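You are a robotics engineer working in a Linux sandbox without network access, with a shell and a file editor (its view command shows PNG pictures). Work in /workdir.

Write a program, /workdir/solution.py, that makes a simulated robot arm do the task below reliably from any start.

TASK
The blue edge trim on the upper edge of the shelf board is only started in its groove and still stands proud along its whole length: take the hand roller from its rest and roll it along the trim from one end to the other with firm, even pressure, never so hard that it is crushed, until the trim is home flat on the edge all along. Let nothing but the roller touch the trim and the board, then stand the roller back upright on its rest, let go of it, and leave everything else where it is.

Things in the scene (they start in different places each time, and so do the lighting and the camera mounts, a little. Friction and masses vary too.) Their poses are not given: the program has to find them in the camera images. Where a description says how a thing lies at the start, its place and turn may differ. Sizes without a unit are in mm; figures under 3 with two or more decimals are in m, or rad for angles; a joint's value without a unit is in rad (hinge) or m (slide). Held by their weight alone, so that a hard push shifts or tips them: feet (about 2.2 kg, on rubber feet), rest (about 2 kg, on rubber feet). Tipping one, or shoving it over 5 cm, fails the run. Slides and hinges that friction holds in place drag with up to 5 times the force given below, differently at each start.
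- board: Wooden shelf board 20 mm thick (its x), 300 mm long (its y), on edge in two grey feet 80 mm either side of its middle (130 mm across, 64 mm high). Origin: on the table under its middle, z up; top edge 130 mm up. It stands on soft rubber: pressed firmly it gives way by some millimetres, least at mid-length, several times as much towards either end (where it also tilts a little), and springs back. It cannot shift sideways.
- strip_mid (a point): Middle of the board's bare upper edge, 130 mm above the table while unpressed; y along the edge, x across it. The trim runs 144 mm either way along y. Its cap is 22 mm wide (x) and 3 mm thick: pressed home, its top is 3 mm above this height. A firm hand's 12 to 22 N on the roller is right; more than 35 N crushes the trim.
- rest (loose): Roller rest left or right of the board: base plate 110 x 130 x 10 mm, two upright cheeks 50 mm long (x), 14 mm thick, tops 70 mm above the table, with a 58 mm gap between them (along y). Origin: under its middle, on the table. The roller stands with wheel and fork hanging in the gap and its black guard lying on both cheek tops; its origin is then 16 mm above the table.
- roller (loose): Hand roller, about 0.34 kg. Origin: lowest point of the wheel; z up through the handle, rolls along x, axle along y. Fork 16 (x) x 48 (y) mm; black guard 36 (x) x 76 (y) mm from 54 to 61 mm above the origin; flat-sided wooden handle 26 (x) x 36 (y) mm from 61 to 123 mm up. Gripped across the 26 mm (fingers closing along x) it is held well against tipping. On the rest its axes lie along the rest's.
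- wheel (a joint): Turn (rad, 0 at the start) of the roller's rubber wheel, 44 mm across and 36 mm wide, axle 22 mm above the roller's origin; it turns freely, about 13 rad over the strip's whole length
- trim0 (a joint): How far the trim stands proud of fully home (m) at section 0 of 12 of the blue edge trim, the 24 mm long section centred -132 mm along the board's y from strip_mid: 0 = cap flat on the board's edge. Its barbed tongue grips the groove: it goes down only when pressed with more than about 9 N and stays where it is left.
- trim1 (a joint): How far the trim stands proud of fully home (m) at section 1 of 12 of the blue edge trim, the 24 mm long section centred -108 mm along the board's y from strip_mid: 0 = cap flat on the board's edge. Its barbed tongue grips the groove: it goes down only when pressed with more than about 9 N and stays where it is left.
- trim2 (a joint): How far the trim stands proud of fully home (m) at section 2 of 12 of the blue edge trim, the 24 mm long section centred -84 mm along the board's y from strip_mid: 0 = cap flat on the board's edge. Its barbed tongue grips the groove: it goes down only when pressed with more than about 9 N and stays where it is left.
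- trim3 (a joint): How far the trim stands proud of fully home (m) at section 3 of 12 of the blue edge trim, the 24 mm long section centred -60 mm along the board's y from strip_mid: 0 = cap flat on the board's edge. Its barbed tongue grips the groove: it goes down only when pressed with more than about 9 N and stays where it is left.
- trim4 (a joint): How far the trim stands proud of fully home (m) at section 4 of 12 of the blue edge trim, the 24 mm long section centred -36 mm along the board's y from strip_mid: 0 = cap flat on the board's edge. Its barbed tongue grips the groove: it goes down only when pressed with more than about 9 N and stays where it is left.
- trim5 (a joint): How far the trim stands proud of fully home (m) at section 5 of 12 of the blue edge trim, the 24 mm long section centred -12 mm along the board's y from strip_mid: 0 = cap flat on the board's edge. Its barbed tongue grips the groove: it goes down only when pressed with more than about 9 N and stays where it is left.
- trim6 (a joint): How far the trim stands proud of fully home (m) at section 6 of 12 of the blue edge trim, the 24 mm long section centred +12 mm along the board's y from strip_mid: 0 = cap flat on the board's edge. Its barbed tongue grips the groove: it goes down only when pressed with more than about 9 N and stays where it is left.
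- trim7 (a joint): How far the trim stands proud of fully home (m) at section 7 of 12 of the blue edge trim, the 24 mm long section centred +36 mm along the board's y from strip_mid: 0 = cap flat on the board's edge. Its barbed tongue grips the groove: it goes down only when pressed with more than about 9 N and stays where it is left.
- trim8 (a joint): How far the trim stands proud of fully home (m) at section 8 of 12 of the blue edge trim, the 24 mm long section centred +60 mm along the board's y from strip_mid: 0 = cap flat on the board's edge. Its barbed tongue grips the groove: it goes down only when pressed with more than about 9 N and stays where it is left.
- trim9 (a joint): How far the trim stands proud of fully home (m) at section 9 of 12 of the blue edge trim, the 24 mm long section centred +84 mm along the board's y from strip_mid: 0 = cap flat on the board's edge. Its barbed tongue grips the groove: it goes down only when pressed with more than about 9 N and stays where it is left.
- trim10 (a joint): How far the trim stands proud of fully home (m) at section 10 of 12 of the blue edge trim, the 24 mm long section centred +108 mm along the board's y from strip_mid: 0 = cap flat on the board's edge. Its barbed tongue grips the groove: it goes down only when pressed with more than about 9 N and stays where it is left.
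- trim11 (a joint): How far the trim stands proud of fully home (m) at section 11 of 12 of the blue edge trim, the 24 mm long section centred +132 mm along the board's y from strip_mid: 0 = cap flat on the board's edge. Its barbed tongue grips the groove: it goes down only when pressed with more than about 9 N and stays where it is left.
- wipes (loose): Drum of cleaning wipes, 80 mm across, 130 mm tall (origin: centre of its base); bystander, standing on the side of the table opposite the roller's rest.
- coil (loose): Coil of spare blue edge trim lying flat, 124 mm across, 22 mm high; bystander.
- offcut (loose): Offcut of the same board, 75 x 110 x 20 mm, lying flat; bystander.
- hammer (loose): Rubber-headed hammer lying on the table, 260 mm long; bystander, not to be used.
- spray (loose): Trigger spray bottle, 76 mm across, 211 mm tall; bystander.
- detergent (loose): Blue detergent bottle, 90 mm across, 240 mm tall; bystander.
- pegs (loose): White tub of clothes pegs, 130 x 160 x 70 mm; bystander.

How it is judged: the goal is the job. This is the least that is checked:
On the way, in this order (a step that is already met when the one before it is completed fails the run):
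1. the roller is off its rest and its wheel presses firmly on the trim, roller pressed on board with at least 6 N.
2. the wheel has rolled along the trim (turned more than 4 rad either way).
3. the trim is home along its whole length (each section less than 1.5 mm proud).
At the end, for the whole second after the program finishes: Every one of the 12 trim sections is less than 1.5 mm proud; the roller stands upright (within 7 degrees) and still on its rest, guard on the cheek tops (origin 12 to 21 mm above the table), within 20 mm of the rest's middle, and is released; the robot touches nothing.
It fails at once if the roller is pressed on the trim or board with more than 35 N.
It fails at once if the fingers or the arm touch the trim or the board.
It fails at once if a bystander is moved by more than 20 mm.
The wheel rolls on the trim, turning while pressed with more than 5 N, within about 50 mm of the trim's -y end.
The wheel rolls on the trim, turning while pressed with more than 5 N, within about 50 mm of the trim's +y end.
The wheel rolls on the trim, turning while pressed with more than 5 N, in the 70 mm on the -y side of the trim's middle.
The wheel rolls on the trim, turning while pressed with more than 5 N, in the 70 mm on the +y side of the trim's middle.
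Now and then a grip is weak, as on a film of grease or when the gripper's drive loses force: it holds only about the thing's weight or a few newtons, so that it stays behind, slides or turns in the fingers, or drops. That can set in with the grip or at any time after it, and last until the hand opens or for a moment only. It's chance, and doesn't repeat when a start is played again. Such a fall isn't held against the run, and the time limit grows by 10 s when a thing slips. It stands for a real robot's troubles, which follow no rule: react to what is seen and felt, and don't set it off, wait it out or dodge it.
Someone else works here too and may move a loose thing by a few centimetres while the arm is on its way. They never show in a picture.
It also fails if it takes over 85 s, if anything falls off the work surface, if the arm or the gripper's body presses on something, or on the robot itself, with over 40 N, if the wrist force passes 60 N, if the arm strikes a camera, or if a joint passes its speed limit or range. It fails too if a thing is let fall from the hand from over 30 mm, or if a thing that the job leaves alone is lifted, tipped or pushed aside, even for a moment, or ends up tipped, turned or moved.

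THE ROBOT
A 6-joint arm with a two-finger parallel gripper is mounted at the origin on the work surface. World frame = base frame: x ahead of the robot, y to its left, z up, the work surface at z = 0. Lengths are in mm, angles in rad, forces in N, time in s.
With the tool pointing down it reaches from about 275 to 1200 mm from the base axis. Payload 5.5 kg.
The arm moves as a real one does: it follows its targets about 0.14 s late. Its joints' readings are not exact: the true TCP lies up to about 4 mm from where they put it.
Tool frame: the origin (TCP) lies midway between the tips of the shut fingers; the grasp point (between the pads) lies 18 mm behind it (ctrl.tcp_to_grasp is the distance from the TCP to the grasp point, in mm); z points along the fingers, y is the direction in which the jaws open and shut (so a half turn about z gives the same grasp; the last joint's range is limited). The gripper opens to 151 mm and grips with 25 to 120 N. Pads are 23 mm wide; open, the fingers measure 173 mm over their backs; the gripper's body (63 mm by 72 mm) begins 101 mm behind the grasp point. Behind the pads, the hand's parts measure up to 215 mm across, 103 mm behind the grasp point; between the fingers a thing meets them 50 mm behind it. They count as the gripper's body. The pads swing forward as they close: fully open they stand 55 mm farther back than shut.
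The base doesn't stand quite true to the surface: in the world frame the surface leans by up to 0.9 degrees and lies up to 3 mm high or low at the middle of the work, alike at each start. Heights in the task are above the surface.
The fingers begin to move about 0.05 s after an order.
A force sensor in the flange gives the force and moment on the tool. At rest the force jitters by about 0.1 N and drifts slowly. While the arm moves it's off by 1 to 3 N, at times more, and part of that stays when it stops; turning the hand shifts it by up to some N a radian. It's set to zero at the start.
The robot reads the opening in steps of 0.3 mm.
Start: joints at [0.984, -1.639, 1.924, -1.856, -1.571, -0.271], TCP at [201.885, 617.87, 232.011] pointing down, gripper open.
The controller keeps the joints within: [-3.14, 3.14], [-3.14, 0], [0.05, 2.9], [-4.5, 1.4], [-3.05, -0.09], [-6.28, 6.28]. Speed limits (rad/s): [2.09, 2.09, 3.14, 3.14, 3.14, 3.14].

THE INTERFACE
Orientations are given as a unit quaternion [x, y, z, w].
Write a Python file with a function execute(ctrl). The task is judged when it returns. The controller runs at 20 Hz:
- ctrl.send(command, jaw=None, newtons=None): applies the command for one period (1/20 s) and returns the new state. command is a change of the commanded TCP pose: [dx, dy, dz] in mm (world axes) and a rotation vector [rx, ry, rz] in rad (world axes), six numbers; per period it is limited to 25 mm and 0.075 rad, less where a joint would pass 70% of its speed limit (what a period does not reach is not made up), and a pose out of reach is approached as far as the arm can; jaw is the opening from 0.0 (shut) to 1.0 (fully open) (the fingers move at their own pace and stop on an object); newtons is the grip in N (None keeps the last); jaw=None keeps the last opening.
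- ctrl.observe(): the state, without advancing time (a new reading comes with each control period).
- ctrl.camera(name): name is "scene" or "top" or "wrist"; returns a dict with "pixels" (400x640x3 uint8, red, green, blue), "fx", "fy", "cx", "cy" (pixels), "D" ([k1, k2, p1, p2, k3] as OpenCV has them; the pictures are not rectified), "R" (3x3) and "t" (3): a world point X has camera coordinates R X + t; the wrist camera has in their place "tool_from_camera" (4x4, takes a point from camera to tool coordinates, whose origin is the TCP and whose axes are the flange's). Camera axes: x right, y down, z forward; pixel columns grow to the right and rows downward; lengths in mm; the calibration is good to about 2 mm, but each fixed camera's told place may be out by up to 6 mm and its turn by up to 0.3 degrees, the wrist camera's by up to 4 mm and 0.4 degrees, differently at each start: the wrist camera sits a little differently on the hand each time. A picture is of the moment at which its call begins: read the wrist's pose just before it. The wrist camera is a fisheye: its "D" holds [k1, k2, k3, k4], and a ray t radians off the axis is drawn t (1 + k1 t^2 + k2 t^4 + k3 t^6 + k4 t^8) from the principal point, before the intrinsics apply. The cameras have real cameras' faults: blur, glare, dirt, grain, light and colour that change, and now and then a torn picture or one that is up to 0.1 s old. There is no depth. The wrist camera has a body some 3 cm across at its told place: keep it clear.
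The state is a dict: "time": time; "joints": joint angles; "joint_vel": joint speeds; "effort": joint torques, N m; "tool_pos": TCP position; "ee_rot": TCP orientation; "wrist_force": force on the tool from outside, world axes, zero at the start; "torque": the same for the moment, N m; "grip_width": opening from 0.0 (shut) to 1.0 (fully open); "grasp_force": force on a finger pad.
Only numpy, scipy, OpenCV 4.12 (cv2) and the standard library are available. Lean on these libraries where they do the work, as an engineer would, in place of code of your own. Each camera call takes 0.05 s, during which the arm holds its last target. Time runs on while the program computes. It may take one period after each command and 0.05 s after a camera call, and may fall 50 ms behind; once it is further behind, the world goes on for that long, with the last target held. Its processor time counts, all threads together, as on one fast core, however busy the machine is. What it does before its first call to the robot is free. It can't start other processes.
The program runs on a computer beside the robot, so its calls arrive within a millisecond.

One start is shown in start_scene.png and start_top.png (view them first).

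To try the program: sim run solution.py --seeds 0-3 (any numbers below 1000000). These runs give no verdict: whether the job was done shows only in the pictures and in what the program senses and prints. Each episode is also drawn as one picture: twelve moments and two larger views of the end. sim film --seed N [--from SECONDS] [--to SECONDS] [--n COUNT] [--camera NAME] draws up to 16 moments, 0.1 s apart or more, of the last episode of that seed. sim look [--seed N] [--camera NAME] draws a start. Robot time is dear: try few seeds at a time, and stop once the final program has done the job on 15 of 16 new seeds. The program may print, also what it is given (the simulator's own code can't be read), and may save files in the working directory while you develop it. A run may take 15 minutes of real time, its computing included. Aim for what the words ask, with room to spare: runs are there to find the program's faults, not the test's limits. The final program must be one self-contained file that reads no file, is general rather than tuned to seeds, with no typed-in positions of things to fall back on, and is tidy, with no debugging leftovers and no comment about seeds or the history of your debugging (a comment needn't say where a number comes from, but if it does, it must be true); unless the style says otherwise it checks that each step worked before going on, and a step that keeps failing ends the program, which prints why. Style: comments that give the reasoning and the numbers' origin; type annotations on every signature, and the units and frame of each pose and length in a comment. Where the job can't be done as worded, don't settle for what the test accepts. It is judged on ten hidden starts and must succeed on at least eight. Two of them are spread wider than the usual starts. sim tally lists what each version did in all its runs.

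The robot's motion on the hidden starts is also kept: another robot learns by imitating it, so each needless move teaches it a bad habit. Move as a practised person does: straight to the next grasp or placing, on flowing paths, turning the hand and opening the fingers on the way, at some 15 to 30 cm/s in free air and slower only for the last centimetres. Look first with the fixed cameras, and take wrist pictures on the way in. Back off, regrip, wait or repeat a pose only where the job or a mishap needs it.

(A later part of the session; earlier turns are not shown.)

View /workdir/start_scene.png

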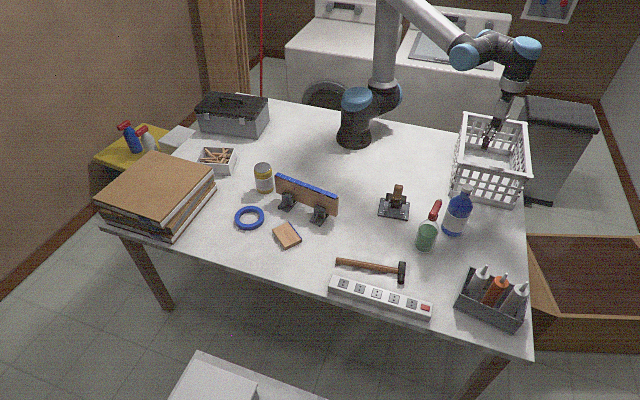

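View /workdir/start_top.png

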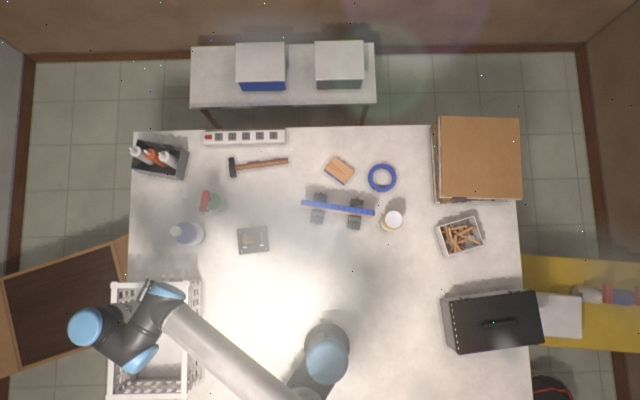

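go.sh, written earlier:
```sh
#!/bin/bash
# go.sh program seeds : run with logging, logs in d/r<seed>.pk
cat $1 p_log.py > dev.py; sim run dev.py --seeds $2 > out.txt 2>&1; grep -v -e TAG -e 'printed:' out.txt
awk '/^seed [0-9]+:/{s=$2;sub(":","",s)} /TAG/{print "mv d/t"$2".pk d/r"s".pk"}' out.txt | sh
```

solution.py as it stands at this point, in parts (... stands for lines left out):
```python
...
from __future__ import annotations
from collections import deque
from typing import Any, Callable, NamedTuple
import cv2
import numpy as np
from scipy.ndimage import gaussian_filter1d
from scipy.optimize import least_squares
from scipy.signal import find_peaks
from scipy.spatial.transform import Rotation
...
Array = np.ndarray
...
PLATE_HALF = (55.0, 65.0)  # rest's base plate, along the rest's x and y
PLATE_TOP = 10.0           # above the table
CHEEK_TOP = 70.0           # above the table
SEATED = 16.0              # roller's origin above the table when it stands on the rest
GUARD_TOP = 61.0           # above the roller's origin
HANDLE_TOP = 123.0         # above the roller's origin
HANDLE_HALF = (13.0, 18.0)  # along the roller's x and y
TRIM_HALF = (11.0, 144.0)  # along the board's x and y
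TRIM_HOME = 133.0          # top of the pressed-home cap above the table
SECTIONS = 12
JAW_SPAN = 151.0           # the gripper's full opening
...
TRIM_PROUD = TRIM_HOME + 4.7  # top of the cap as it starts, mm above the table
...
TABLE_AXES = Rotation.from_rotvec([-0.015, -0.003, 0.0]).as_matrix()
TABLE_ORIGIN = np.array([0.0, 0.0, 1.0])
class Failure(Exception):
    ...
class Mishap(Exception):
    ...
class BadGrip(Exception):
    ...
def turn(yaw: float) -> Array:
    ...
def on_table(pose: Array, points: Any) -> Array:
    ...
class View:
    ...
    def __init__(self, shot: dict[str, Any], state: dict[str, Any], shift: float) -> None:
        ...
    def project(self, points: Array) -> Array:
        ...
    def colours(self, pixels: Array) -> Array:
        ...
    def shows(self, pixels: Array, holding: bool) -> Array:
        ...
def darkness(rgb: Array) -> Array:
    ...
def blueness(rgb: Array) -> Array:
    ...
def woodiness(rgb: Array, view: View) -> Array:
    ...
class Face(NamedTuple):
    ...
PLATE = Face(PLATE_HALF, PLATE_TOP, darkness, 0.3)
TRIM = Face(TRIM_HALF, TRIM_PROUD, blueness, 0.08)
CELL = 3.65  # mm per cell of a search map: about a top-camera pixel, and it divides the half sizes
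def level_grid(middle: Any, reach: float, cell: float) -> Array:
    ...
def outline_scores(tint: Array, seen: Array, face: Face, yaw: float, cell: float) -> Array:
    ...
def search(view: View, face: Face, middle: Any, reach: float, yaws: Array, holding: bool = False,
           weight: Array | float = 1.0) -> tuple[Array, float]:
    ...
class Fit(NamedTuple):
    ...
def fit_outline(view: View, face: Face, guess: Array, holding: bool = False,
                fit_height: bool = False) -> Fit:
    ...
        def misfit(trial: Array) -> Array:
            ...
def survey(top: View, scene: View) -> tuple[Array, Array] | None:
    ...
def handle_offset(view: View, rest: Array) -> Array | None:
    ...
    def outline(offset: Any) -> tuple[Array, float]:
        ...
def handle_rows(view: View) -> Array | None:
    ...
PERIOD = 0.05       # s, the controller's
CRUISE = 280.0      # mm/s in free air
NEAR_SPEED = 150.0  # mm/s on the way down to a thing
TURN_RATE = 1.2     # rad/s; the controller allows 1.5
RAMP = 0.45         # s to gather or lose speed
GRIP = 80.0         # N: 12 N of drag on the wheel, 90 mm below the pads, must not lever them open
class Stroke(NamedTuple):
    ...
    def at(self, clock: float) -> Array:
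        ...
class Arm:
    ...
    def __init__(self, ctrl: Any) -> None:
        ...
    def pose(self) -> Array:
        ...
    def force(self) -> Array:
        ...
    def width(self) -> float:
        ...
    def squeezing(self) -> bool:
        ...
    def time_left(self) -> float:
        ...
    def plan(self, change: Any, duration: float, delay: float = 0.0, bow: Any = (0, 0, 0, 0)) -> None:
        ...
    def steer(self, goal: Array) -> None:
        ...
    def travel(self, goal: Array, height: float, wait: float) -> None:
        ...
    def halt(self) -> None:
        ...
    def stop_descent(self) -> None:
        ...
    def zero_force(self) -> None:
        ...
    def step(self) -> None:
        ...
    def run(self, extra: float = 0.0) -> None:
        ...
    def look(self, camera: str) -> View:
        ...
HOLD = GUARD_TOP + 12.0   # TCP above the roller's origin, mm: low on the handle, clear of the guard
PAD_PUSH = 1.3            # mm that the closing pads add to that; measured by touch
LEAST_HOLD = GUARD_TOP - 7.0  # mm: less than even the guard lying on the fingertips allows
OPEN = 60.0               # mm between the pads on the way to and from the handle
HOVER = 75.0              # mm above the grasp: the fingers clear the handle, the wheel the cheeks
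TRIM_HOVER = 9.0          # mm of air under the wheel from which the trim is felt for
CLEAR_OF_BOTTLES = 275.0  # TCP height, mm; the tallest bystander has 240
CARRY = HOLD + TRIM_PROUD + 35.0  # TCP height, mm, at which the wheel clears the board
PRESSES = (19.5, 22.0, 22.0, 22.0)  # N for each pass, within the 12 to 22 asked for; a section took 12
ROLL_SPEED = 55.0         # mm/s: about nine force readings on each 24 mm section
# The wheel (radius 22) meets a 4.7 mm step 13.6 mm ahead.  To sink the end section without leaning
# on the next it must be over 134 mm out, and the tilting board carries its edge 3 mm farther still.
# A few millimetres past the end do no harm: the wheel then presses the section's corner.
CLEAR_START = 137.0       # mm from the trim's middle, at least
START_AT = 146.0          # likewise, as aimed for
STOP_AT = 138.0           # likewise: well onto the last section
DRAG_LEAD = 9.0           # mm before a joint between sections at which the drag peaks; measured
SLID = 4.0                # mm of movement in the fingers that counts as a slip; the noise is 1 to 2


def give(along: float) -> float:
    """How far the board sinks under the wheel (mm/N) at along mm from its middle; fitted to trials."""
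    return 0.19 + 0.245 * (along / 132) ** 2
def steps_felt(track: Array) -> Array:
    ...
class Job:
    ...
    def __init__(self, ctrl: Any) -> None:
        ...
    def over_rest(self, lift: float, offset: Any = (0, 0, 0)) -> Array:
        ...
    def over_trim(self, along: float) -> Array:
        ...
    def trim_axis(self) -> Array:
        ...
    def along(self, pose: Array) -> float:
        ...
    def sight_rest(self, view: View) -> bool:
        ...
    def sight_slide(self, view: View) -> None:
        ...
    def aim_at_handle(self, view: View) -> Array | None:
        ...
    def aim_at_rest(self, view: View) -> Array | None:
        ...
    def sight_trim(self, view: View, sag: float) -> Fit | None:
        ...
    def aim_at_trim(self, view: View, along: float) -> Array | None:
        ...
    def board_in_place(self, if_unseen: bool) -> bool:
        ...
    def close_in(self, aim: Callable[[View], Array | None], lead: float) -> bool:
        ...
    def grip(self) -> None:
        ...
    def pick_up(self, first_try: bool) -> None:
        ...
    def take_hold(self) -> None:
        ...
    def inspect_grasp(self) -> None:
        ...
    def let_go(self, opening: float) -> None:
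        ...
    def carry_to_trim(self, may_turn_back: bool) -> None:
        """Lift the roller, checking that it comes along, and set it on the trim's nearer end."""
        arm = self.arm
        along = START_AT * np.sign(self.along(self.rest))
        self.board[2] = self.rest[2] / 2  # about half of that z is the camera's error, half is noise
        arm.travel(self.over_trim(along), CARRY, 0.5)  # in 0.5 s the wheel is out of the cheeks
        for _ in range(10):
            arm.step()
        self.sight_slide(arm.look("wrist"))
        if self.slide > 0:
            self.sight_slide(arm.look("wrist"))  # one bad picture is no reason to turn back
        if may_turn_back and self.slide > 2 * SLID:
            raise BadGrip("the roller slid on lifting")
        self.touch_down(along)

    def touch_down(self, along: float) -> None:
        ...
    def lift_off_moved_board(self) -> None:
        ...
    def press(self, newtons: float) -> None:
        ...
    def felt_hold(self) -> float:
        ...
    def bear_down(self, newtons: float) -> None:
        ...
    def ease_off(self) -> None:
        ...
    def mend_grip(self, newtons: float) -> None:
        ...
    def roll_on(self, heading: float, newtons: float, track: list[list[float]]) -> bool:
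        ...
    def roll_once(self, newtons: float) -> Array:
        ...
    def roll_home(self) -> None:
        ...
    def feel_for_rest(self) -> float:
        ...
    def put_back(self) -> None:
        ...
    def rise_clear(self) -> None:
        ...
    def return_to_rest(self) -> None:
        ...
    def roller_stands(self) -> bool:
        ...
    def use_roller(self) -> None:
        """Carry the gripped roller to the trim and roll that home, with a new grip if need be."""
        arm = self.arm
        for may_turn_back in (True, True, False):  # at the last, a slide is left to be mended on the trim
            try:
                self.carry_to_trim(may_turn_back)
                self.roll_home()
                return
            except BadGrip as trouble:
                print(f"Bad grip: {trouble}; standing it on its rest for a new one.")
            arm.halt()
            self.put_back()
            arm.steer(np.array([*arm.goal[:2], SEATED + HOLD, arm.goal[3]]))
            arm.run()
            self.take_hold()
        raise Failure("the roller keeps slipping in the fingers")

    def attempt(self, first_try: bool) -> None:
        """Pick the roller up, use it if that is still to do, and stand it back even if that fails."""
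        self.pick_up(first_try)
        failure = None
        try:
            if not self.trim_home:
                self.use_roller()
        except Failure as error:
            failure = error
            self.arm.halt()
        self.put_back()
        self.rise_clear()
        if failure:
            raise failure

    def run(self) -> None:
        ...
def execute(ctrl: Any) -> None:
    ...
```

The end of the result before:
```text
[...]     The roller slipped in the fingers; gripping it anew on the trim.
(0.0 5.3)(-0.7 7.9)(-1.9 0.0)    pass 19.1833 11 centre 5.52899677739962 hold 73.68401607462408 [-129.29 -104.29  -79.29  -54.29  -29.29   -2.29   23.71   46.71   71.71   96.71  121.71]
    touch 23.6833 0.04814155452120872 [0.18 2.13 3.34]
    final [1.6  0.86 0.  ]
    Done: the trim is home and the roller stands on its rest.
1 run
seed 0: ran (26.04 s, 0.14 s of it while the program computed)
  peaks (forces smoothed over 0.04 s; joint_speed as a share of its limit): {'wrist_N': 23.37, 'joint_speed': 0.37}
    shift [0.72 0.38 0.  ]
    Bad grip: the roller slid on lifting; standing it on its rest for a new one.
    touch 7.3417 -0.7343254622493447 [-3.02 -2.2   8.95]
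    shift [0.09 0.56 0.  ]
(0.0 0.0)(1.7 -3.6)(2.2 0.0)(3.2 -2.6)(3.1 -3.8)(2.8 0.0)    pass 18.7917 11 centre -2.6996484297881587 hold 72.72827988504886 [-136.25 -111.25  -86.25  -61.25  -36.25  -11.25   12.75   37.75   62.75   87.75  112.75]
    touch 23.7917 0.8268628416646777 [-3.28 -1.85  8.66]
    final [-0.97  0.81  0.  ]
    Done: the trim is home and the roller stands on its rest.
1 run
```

```bash
cd /workdir; sed 's/^        sure = self.close_in(\(.*\)$/        self.aside+=8; sure = self.close_in(\1 and False/' work.py > w2.py; ./go.sh w2.py 12 | grep -e touch -e cheek -e peaks -e Done -e Stop -e final -e ran; grep -v '#D$' work.py > solution.py; awk 'length>112{print FILENAME": "FNR}' solution.py; sed -n '1,/- the job/p' solution.py
```

```text
seed 12: ran (29.28 s, 0.13 s of it while the program computed)
  peaks (forces smoothed over 0.04 s; joint_speed as a share of its limit): {'wrist_N': 22.57, 'joint_speed': 0.32}
    touch 19.2833 44.91261494620818 [-1.09 -0.07  4.19]
    The roller caught on a cheek; trying a little to the side.
    touch 27.0333 0.9834888945213578 [-5.35 -2.74 10.87]
    final [-0.69 -0.22  0.  ]
    Done: the trim is home and the roller stands on its rest.
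"""Roll the blue edge trim home with the hand roller, then stand the roller back on its rest.

The fixed cameras find the board and the rest, the wrist camera corrects both on the way in, and
the wrist force holds the pressure even while the board gives way under the wheel.

Units: mm, rad, N, s.  Unless a comment says otherwise, everything is in the table frame: the
robot's base frame, tipped and raised so that z = 0 is the real work surface.  A "pose" is
[x, y, z, yaw] in that frame: for a thing, its origin and the heading of its x axis; for the hand,
which points down, the TCP and the heading of the tool's x axis.
"""
from __future__ import annotations

from collections import deque
from typing import Any, Callable, NamedTuple

import cv2
import numpy as np
from scipy.ndimage import gaussian_filter1d
from scipy.optimize import least_squares
from scipy.signal import find_peaks
from scipy.spatial.transform import Rotation

cv2.setNumThreads(1)  # all threads' time is charged, so more of them gain nothing

Array = np.ndarray

# Sizes from the task's description, mm.
PLATE_HALF = (55.0, 65.0)  # rest's base plate, along the rest's x and y
PLATE_TOP = 10.0           # above the table
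CHEEK_TOP = 70.0           # above the table
SEATED = 16.0              # roller's origin above the table when it stands on the rest
GUARD_TOP = 61.0           # above the roller's origin
HANDLE_TOP = 123.0         # above the roller's origin
HANDLE_HALF = (13.0, 18.0)  # along the roller's x and y
TRIM_HALF = (11.0, 144.0)  # along the board's x and y
TRIM_HOME = 133.0          # top of the pressed-home cap above the table
SECTIONS = 12
JAW_SPAN = 151.0           # the gripper's full opening

# Measured in trial runs by pressing the wheel on the trim.
TRIM_PROUD = TRIM_HOME + 4.7  # top of the cap as it starts, mm above the table
# The base's lean, the same at each start: the table frame's axes and origin (mm) in the base frame.
TABLE_AXES = Rotation.from_rotvec([-0.015, -0.003, 0.0]).as_matrix()
TABLE_ORIGIN = np.array([0.0, 0.0, 1.0])


class Failure(Exception):
    """A step could not be done; the message says why."""


class Mishap(Exception):
    """Taking or holding the roller went wrong in a way that is worth another try."""


class BadGrip(Exception):
    """The roller is still in the hand but has to be stood on its rest and gripped anew."""


def turn(yaw: float) -> Array:
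    """3x3 rotation by yaw (rad) about z."""
    c, s = np.cos(yaw), np.sin(yaw)
    return np.array([[c, -s, 0.0], [s, c, 0.0], [0.0, 0.0, 1.0]])


def on_table(pose: Array, points: Any) -> Array:
    """Table-frame positions (mm) of points given in the frame of a thing at pose."""
    return np.asarray(points) @ turn(pose[3]).T + pose[:3]


# ---------------------------------------------------------------------------------------- seeing

class View:
    """One picture and the place it was taken from."""

    def __init__(self, shot: dict[str, Any], state: dict[str, Any], shift: float) -> None:
        """shift: how far (mm, along the tool's y) the wrist camera sits from its told place."""
        self.rgb = shot["pixels"]
        self.focal = np.array([shot["fx"], shot["fy"]])
        self.centre = np.array([shot["cx"], shot["cy"]])
        self.lens = np.asarray(shot["D"])
        self.on_wrist = "tool_from_camera" in shot
        # axes: the camera's axes as columns, and eye: its position (mm), both in the table frame.
        if self.on_wrist:
            mount = np.asarray(shot["tool_from_camera"])
            tool = Rotation.from_quat(state["ee_rot"]).as_matrix()
            self.axes = tool @ mount[:3, :3]
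            self.eye = tool @ (mount[:3, 3] + [0, shift, 0]) + state["tool_pos"]
        else:
            self.axes = np.asarray(shot["R"]).T
            self.eye = -self.axes @ shot["t"]
        self.axes, self.eye = TABLE_AXES.T @ self.axes, TABLE_AXES.T @ (self.eye - TABLE_ORIGIN)

    def project(self, points: Array) -> Array:
        """Pixels (column, row) of table-frame points (..., 3), mm.

        Written out because cv2's projectPoints also builds Jacobians, too slow for whole maps.
        """
        x, y, z = np.moveaxis((points - self.eye) @ self.axes, -1, 0)
        if self.on_wrist:
            radius = np.hypot(x, y) + 1e-9
            angle = np.arctan2(radius, z)
            scale = angle * np.polyval([*self.lens[::-1], 1.0], angle ** 2) / radius
            u, v = x * scale, y * scale
        else:
            k1, k2, p1, p2, k3 = self.lens
            x, y = x / z, y / z
            r2 = x * x + y * y
            scale = 1 + r2 * (k1 + r2 * (k2 + r2 * k3)) + 2 * p1 * y + 2 * p2 * x
            u, v = x * scale + p2 * r2, y * scale + p1 * r2
        return np.stack([u, v], -1) * self.focal + self.centre

    def colours(self, pixels: Array) -> Array:
        """Interpolated RGB at a (rows, columns, 2) array of pixels."""
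        return cv2.remap(self.rgb, pixels.astype(np.float32), None, cv2.INTER_LINEAR,
                         borderMode=cv2.BORDER_REPLICATE).astype(np.float32)

    def shows(self, pixels: Array, holding: bool) -> Array:
        """Which pixels lie in the picture and clear of the hand and of a roller it is holding."""
        u, v = pixels[..., 0], pixels[..., 1]
        inside = (u > 3) & (u < self.rgb.shape[1] - 4) & (v > 3) & (v < self.rgb.shape[0] - 4)
        if not self.on_wrist:
            return inside
        # Outlines read off wrist pictures, with some 10 px to spare for the camera's mounting.
        aside = np.abs(u - 326)
        if holding:
            return inside & ((v < 135) | ((aside > 46) & (v < 215)) | (aside > 170))
        return inside & ((v < 190) | ((aside < 58) & (v < 300)) | (aside > 200))


def darkness(rgb: Array) -> Array:
    """Logarithmic, so that a step in it is the same under any light."""
    return -np.log(rgb[..., 0] + rgb[..., 1] + rgb[..., 2] + 90)


def blueness(rgb: Array) -> Array:
    """Blue less red as a share of the brightness; the 30 quiets the grain in dark parts."""
    return (rgb[..., 2] - rgb[..., 0]) / (rgb[..., 0] + rgb[..., 1] + rgb[..., 2] + 30)


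def woodiness(rgb: Array, view: View) -> Array:
    """How much redder colours from a view are than its grey, which takes out the light's colour."""
    sample = view.rgb[::8, ::8].reshape(-1, 3) + 1.0
    rgb = rgb / np.median(sample / sample.mean(1, keepdims=True), axis=0)
    # The 200 quiets black parts, which often have a reddish cast.
    return (2 * rgb[..., 0] - rgb[..., 1] - rgb[..., 2]) / (rgb.sum(-1) + 200)


class Face(NamedTuple):
    """A level rectangle, centred over a thing's origin, by which the thing is found."""
    half: tuple[float, float]        # half sizes along the thing's x and y, mm
    height: float                    # above the table, mm
    tint: Callable[[Array], Array]   # higher inside the rectangle than round it
    step: float                      # a drop in tint that makes a clear edge


PLATE = Face(PLATE_HALF, PLATE_TOP, darkness, 0.3)
TRIM = Face(TRIM_HALF, TRIM_PROUD, blueness, 0.08)
CELL = 3.65  # mm per cell of a search map: about a top-camera pixel, and it divides the half sizes


def level_grid(middle: Any, reach: float, cell: float) -> Array:
    """Points (mm) of a level square map, reach mm either way of middle; rows run along x."""
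    ticks = cell * np.arange(-round(reach / cell), round(reach / cell) + 1)
    x, y = np.meshgrid(ticks, ticks, indexing="ij")
    return np.stack([x, y, np.zeros_like(x)], -1) + middle


def outline_scores(tint: Array, seen: Array, face: Face, yaw: float, cell: float) -> Array:
    """For each cell of a map (cell mm wide): how well, up to 1, face's outline fits round it at yaw."""
    size, mid = tint.shape, (len(tint) - 1) / 2
    spin = cv2.getRotationMatrix2D((mid, mid), -np.degrees(yaw), 1.0)
    tint = cv2.warpAffine(tint, spin, size, borderMode=cv2.BORDER_REPLICATE)
    seen = cv2.warpAffine(seen, spin, size, flags=cv2.INTER_NEAREST)
    total = np.zeros_like(tint)
    for axis in (0, 1):
        rise = np.clip((np.roll(tint, -1, axis) - np.roll(tint, 1, axis)) / face.step, -1, 1) * seen
        length = 2 * int(face.half[1 - axis] / cell) + 1
        side = cv2.blur(rise, (1, length) if axis else (length, 1))
        shift = round(face.half[axis] / cell)
        total += (np.roll(side, shift, axis) - np.roll(side, -shift, axis)) * np.sqrt(face.half[1 - axis])
    # Long sides weigh more, but not in proportion, or the trim's short ends would hardly count.
    total /= 2 * np.sqrt(face.half).sum()
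    return cv2.warpAffine(total, spin, size, flags=cv2.INTER_NEAREST | cv2.WARP_INVERSE_MAP)


def search(view: View, face: Face, middle: Any, reach: float, yaws: Array, holding: bool = False,
           weight: Array | float = 1.0) -> tuple[Array, float]:
    """Best pose, and its score, for face within reach mm of the point middle on the table."""
    grid = level_grid(middle, reach, CELL)
    pixels = view.project(grid + [0, 0, face.height])
    tint, seen = face.tint(view.colours(pixels)), view.shows(pixels, holding).astype(np.float32)
    best = np.zeros(4), -np.inf
    for yaw in yaws:
        scores = outline_scores(tint, seen, face, yaw, CELL) * weight
        peak = np.unravel_index(scores.argmax(), scores.shape)
        if scores[peak] > best[1]:
            best = np.append(grid[peak], yaw), float(scores[peak])
    return best


class Fit(NamedTuple):
    """What fit_outline() found."""
    pose: Array     # of the thing
    share: float    # of the outline that lies on an edge in the picture
    end_seen: bool  # whether an edge fixes the pose along the thing's y


def fit_outline(view: View, face: Face, guess: Array, holding: bool = False,
                fit_height: bool = False) -> Fit:
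    """Refine the guessed pose of a thing on face's edges; its z is kept unless fit_height is set."""
    points, normals = [], []  # in the thing's frame, mm
    for axis, normal in enumerate(np.eye(3)[:2]):
        span = face.half[1 - axis] - 5  # corners are rounded
        for along in np.linspace(-span, span, int(np.clip(span / 3, 6, 24))):
            for sign in (-1, 1):
                points.append(sign * face.half[axis] * normal + along * np.eye(3)[1 - axis])
                normals.append(sign * normal)
    points, normals = np.array(points) + [0, 0, face.height], np.array(normals)
    pose = guess
    for window in (10.0, 6.0):  # mm searched either side of each edge
        offsets = np.arange(-window, window + 0.1, 0.25)  # so 4 samples are 1 mm
        pixels = view.project(on_table(pose, points[:, None] + offsets[:, None] * normals[:, None]))
        rgb = view.colours(pixels)
        tint = face.tint(rgb)
        # Blur mixes colours linearly, so the edge is placed on the colours and not on the tint.
        inside = np.einsum("ijk,ik->ij", rgb, rgb[:, :8].mean(1) - rgb[:, -8:].mean(1))
        drop = -gaussian_filter1d(tint, 4, order=1, mode="nearest")
        slope = -gaussian_filter1d(inside, 4, order=1, mode="nearest")
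        edge = np.where(drop > 0.5 * drop.max(1, keepdims=True), slope, -np.inf).argmax(1)
        far_from_edge = np.abs(offsets - offsets[edge, None]) > 3
        found = (view.shows(pixels, holding) | far_from_edge).all(1)
        found &= tint[:, :8].mean(1) - tint[:, -8:].mean(1) > 0.3 * face.step
        if found.sum() < 10:
            return Fit(guess, 0.0, False)
        target = pixels[found, edge[found]]
        run = view.project(on_table(pose, points + np.cross(normals, [0, 0, 1]))) - pixels[:, len(offsets) // 2]
        across = (run[:, ::-1] * [1, -1] / np.linalg.norm(run, axis=1, keepdims=True))[found]

        def misfit(trial: Array) -> Array:
            """Edge errors in pixels, then a weak pull to the guess for what the edges leave open."""
            error = ((view.project(on_table(trial, points[found])) - target) * across).sum(1)
            return np.append(error, (trial - guess) * [0.02, 0.02, 0.7 if fit_height else 10.0, 1.0])

        fit = least_squares(misfit, pose, loss="soft_l1", f_scale=0.7, x_scale=[1, 1, 1, 0.01],
                            max_nfev=15, ftol=1e-3)
        pose, on_edge = fit.x, np.abs(fit.fun[:-4]) < 1.5
    return Fit(pose, on_edge.sum() / len(points), np.count_nonzero(normals[found][on_edge, 1]) >= 3)


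def survey(top: View, scene: View) -> tuple[Array, Array] | None:
    """Poses of the board and of the rest from the fixed cameras; None if either is unclear."""
    middle, reach = [600.0, 0.0, 0.0], 680.0  # the part of the table that the arm works over
    board, board_score = search(top, TRIM, middle, reach - TRIM_HALF[1], np.radians(np.arange(-90, 90, 4)))
    # Other things are dark and square too: the rest is apart from the board and has wood above it.
    grid = level_grid(middle, reach, CELL)
    weight = (np.linalg.norm(grid - board[:3], axis=-1) > 130).astype(np.float32)
    for view, below_top in ((top, 10), (scene, 25)):
        pixels = view.project(grid + [0, 0, SEATED + HANDLE_TOP - below_top])
        wood = woodiness(view.colours(pixels), view)
        spot = cv2.dilate(cv2.blur(wood, (6, 6)) - cv2.blur(wood, (21, 21)), np.ones((5, 5)))
        weight *= np.clip(0.6 + spot / 0.06, 0.6, 1.0)
    rest, rest_score = search(top, PLATE, middle, reach, np.radians(np.arange(-90, 90, 7.5)), weight=weight)
    if min(board_score, rest_score) < 0.35:  # the real things scored 0.6 to 1 in trials
        return None
    return fit_outline(top, TRIM, board).pose, fit_outline(top, PLATE, rest).pose


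def handle_offset(view: View, rest: Array) -> Array | None:
    """Where the handle stands from the rest's middle ([x, y, 0] mm, rest's frame); None if unseen.

    The middle of the wood-coloured patch is matched to the middle of the handle's outline.
    """
    corners = np.array([[i * HANDLE_HALF[0], j * HANDLE_HALF[1], SEATED + z]
                        for i in (-1, 1) for j in (-1, 1) for z in (GUARD_TOP, HANDLE_TOP - 3)])

    def outline(offset: Any) -> tuple[Array, float]:
        """Centroid and area (pixels) of the handle's outline at an [x, y] offset."""
        hull = cv2.convexHull(view.project(on_table(rest, corners + [*offset, 0])).astype(np.float32))
        m = cv2.moments(hull)
        return np.array([m["m10"], m["m01"]]) / m["m00"], m["m00"]

    expected, area = outline((0, 0))
    reach = int(1.5 * np.sqrt(area))
    window = cv2.getRectSubPix(view.rgb, (2 * reach + 1,) * 2, tuple(expected))
    wood = cv2.GaussianBlur(woodiness(window, view), (0, 0), 1.2)
    low, high = np.percentile(wood, (40, 94))  # the handle fills a ninth of the window
    mask = (wood > low + 0.4 * (high - low)).astype(np.uint8)
    _, _, stats, centroids = cv2.connectedComponentsWithStats(mask)
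    if high - low < 0.03 or len(stats) < 2:
        return None
    patch = 1 + stats[1:, cv2.CC_STAT_AREA].argmax()
    if not 0.6 < stats[patch, cv2.CC_STAT_AREA] / area < 1.4:
        return None
    pixels_per_mm = np.column_stack([outline(unit)[0] - expected for unit in np.eye(2)])
    return np.append(np.linalg.solve(pixels_per_mm, centroids[patch] - reach), 0.0)


def handle_rows(view: View) -> Array | None:
    """Wrist-picture rows of the gripped handle's foot and end; None if no wood shows there."""
    first, last, columns = 120, 335, slice(314, 336)  # the strip of the picture between the pads
    wood = gaussian_filter1d(woodiness(view.rgb[first:last, columns].mean(1), view), 1.5)
    low, high = np.percentile(wood, (20, 85))
    if high - low < 0.03:
        return None
    runs = np.flatnonzero(np.diff(wood > low + 0.4 * (high - low), prepend=False, append=False)).reshape(-1, 2)
    return first + runs[np.diff(runs).argmax()]


# ---------------------------------------------------------------------------------------- moving

PERIOD = 0.05       # s, the controller's
CRUISE = 280.0      # mm/s in free air
NEAR_SPEED = 150.0  # mm/s on the way down to a thing
TURN_RATE = 1.2     # rad/s; the controller allows 1.5
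RAMP = 0.45         # s to gather or lose speed
GRIP = 80.0         # N: 12 N of drag on the wheel, 90 mm below the pads, must not lever them open


class Stroke(NamedTuple):
    """One smooth change of the hand's pose.  Strokes add up, so overlapping ones round a corner."""
    change: Array    # [dx, dy, dz, dyaw], mm and rad
    bow: Array       # likewise: how far the path is bowed out at half way
    start: float     # s, on the arm's clock
    duration: float  # s

    def at(self, clock: float) -> Array:
        """The change made by that time: cosine ramps of speed either side of a cruise."""
        t = float(np.clip(clock - self.start, 0, self.duration))
        ramp = min(RAMP, self.duration / 2)
        edge = min(t, self.duration - t)
        way = edge - ramp / 2 if edge > ramp else (edge - ramp / np.pi * np.sin(np.pi * edge / ramp)) / 2
        share = way / (self.duration - ramp)
        if t > self.duration / 2:
            share = 1 - share
        return share * self.change + 4 * share * (1 - share) * self.bow


class Arm:
    """Streams smooth motion to the controller and keeps the latest readings."""

    def __init__(self, ctrl: Any) -> None:
        self.ctrl = ctrl
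        self.state = ctrl.observe()
        self.sent = self.pose       # hand pose last commanded
        self.goal = self.pose       # hand pose once all strokes have run
        self.sent_turn = Rotation.from_quat(self.state["ee_rot"])  # its orientation, base frame
        self.strokes: list[Stroke] = []
        self.clock = 0.0            # s of planned motion played so far
        self.opening = JAW_SPAN     # mm, as ordered
        self.tare = np.zeros(3)     # wrist force that counts as none, N
        self.recent: deque[Array] = deque(maxlen=12)  # latest wrist forces, N
        self.holding = False        # whether the roller ought to be in the fingers
        self.camera_shift = 0.0     # wrist camera's mounting error along the tool's y, mm

    @property
    def pose(self) -> Array:
        """The hand's measured pose."""
        x_axis = Rotation.from_quat(self.state["ee_rot"]).apply([1, 0, 0]) @ TABLE_AXES
        return np.append((self.state["tool_pos"] - TABLE_ORIGIN) @ TABLE_AXES, np.arctan2(x_axis[1], x_axis[0]))

    @property
    def force(self) -> Array:
        """Force on the hand from outside less the tare, N."""
        return self.state["wrist_force"] @ TABLE_AXES - self.tare

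    @property
    def width(self) -> float:
        """Measured opening between the pads, mm."""
        return self.state["grip_width"] * JAW_SPAN

    @property
    def squeezing(self) -> bool:
        """Whether the pads press with most of the force ordered."""
        return self.state["grasp_force"] > 0.7 * GRIP

    @property
    def time_left(self) -> float:
        """Seconds until the planned motion ends."""
        return max([s.start + s.duration - self.clock for s in self.strokes], default=0.0)

    def plan(self, change: Any, duration: float, delay: float = 0.0, bow: Any = (0, 0, 0, 0)) -> None:
        """Add a stroke of change ([dx, dy, dz, dyaw]) that begins delay s from now."""
        self.strokes.append(Stroke(np.array(change, float), np.array(bow, float), self.clock + delay, duration))
        self.goal = self.goal + change

    def steer(self, goal: Array) -> None:
        """Bend the motion under way so that it ends at the pose goal; picture noise is ignored."""
        change = goal - self.goal
        distance = np.linalg.norm(change[:3])
        if distance > 0.7 or abs(change[3]) > 0.015:
            self.plan(change, 0.3 + max(distance / NEAR_SPEED, abs(change[3]) / TURN_RATE))

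    def travel(self, goal: Array, height: float, wait: float) -> None:
        """Plan one arch to the pose goal: up to height (TCP, mm), across from wait s on, and down."""
        change = goal - self.goal
        duration = max(np.hypot(*change[:2]) / CRUISE, abs(change[3]) / TURN_RATE) + RAMP
        half_way = self.goal[:2] + change[:2] / 2
        bow = half_way * max(0.0, 380 / np.linalg.norm(half_way) - 1)  # the reach ends 275 mm from the base
        rise, fall = height - self.goal[2], height - goal[2]
        self.plan([0, 0, rise, 0], abs(rise) / CRUISE + RAMP)
        self.plan(change * [1, 1, 0, 1], duration, wait, [*bow, 0, 0])
        # The way down lasts a second at least: that is when the sharp wrist pictures are taken.
        self.plan([0, 0, -fall, 0], max(1.0, abs(fall) / NEAR_SPEED + RAMP), wait + duration - RAMP)

    def halt(self) -> None:
        """Drop whatever motion is still planned."""
        self.strokes, self.goal = [], self.sent.copy()

    def stop_descent(self) -> None:
        """Halt, and take back the part of a descent that the lagging arm has not made yet."""
        self.halt()
        self.goal[2] = self.pose[2]

    def zero_force(self) -> None:
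        """Count the force of the last 0.6 s as none: the sensor shifts as the arm moves and turns."""
        self.tare = np.median(self.recent, axis=0)

    def step(self) -> None:
        """Play one control period."""
        self.clock += PERIOD
        self.strokes = [s for s in self.strokes if s.start + s.duration > self.clock + 1e-6]
        move = self.goal - sum(s.change - s.at(self.clock) for s in self.strokes) - self.sent
        # The controller silently drops what exceeds its limits for a period (25 mm, 0.075 rad,
        # 0.073 rad of the base joint, 0.11 rad of the last), so stay inside them and catch up later.
        x, y = self.sent[:2]
        swing = (x * move[1] - y * move[0]) / (x * x + y * y)
        move /= max(1.0, np.linalg.norm(move[:3]) / 22, abs(move[3]) / 0.07, abs(swing) / 0.058,
                    abs(swing - move[3]) / 0.095)
        self.sent = self.sent + move
        tool = Rotation.from_matrix(TABLE_AXES @ turn(self.sent[3]) @ np.diag([1.0, -1.0, -1.0]))
        command = [*TABLE_AXES @ move[:3], *(tool * self.sent_turn.inv()).as_rotvec()]
        self.sent_turn = tool
        self.state = self.ctrl.send(command, self.opening / JAW_SPAN, GRIP)
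        self.recent.append(self.force + self.tare)
        if self.holding and self.width < 1.4 * HANDLE_HALF[0]:
            raise Mishap("the roller slid out of the fingers")

    def run(self, extra: float = 0.0) -> None:
        """Play the planned motion to its end and extra s more (less, if negative)."""
        for _ in range(round((self.time_left + extra) / PERIOD)):
            self.step()

    def look(self, camera: str) -> View:
        """Take a picture; planned motion makes up afterwards for the period this takes."""
        state = self.ctrl.observe()
        view = View(self.ctrl.camera(camera), state, self.camera_shift)
        self.clock += PERIOD
        return view


# --------------------------------------------------------------------------------------- the job
```

```bash
cd /workdir; python3 - <<'E'
v=open('work.py').read()
def rep(x,y):
    global v
    assert v.count(x)==1,x
    v=v.replace(x,y)
rep("about a top-camera pixel, and it divides the half sizes","about a top-camera pixel, and a sixth of the trim's width")
rep("        self.put_back()\n        self.rise_clear()","        if self.arm.holding:\n            self.put_back()\n        self.rise_clear()")
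rep("# about half of that z is the camera's error, half is noise","# halved, as that z is part camera error and part noise")
rep("at which the drag peaks; measured","at which the drag peaks, roughly")
open('work.py','w').write(v)
E
grep -v '#D$' work.py > solution.py; sim run solution.py --seeds 200-215 > final.txt; grep -v -e printed -e drawn final.txt | sed 's/peaks (.*limit)://'; grep drawn final.txt | head -1
```

```text
seed 200: ran (22.99 s, 0.14 s of it while the program computed)
   {'wrist_N': 24.16, 'joint_speed': 0.47}
    Done: the trim is home and the roller stands on its rest.
seed 201: ran (22.8 s, 0.15 s of it while the program computed)
   {'wrist_N': 23.54, 'joint_speed': 0.49}
    Done: the trim is home and the roller stands on its rest.
seed 202: ran (20.52 s, 0.17 s of it while the program computed)
   {'wrist_N': 23.77, 'joint_speed': 0.34}
    Done: the trim is home and the roller stands on its rest.
seed 203: ran (22.79 s, 0.14 s of it while the program computed)
   {'wrist_N': 24.36, 'joint_speed': 0.5}
    Done: the trim is home and the roller stands on its rest.
seed 204: ran (23.06 s, 0.11 s of it while the program computed)
   {'wrist_N': 24.33, 'joint_speed': 0.53}
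    Done: the trim is home and the roller stands on its rest.
seed 205: ran (33.57 s, 0.12 s of it while the program computed)
   {'wrist_N': 23.4, 'joint_speed': 0.47}; upsets: ['feet was moved 21 mm at 11.9 s']
    The board is no longer where it was; aiming again.
    Felt 8 steps, which leaves doubt that the trim is home; rolling back.
    Done: the trim is home and the roller stands on its rest.
seed 206: ran (20.44 s, 0.14 s of it while the program computed)
   {'wrist_N': 23.13, 'joint_speed': 0.36}
    Done: the trim is home and the roller stands on its rest.
seed 207: ran (21.47 s, 0.17 s of it while the program computed)
   {'wrist_N': 23.74, 'joint_speed': 0.28}; upsets: ['feet was moved 16 mm at 6.4 s']
    Done: the trim is home and the roller stands on its rest.
seed 208: stopped at 17.17 s: the force at the wrist passed 60 N (17.17 s, 0.12 s of it while the program computed)
   {'wrist_N': 63.95, 'joint_speed': 0.38}
seed 209: ran (20.74 s, 0.14 s of it while the program computed)
   {'wrist_N': 23.11, 'joint_speed': 0.31}
    Done: the trim is home and the roller stands on its rest.
seed 210: ran (32.33 s, 0.13 s of it while the program computed)
   {'wrist_N': 24.78, 'joint_speed': 0.29}; upsets: ['feet was moved 23 mm at 10.0 s']
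    The board is no longer where it was; aiming again.
    Felt 9 steps, which leaves doubt that the trim is home; rolling back.
    Done: the trim is home and the roller stands on its rest.
seed 211: ran (33.44 s, 0.14 s of it while the program computed)
   {'wrist_N': 22.14, 'joint_speed': 0.5}; upsets: ['feet was moved 22 mm at 12.7 s']
    The board is no longer where it was; aiming again.
    Felt 9 steps, which leaves doubt that the trim is home; rolling back.
    Done: the trim is home and the roller stands on its rest.
seed 212: ran (21.42 s, 0.12 s of it while the program computed)
   {'wrist_N': 23.72, 'joint_speed': 0.31}
    Done: the trim is home and the roller stands on its rest.
seed 213: ran (22.7 s, 0.15 s of it while the program computed)
   {'wrist_N': 23.56, 'joint_speed': 0.5}
    Done: the trim is home and the roller stands on its rest.
seed 214: ran (23.83 s, 0.13 s of it while the program computed)
   {'wrist_N': 24.66, 'joint_speed': 0.23}; upsets: ['feet was moved 24 mm at 8.5 s']
    The board is no longer where it was; aiming again.
    The board is no longer where it was; aiming again.
    The board is no longer where it was; aiming again.
    The board is no longer where it was; aiming again.
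    Stopped: the wrist camera gives no steady sight of the trim.
seed 215: ran (25.02 s, 0.12 s of it while the program computed)
   {'wrist_N': 23.77, 'joint_speed': 0.47}; upsets: ['feet was moved 25 mm at 9.0 s']
    The board is no longer where it was; aiming again.
    Done: the trim is home and the roller stands on its rest.
16 run
seed 200 drawn, picture: /workdir/pics/film_89_200.png
```

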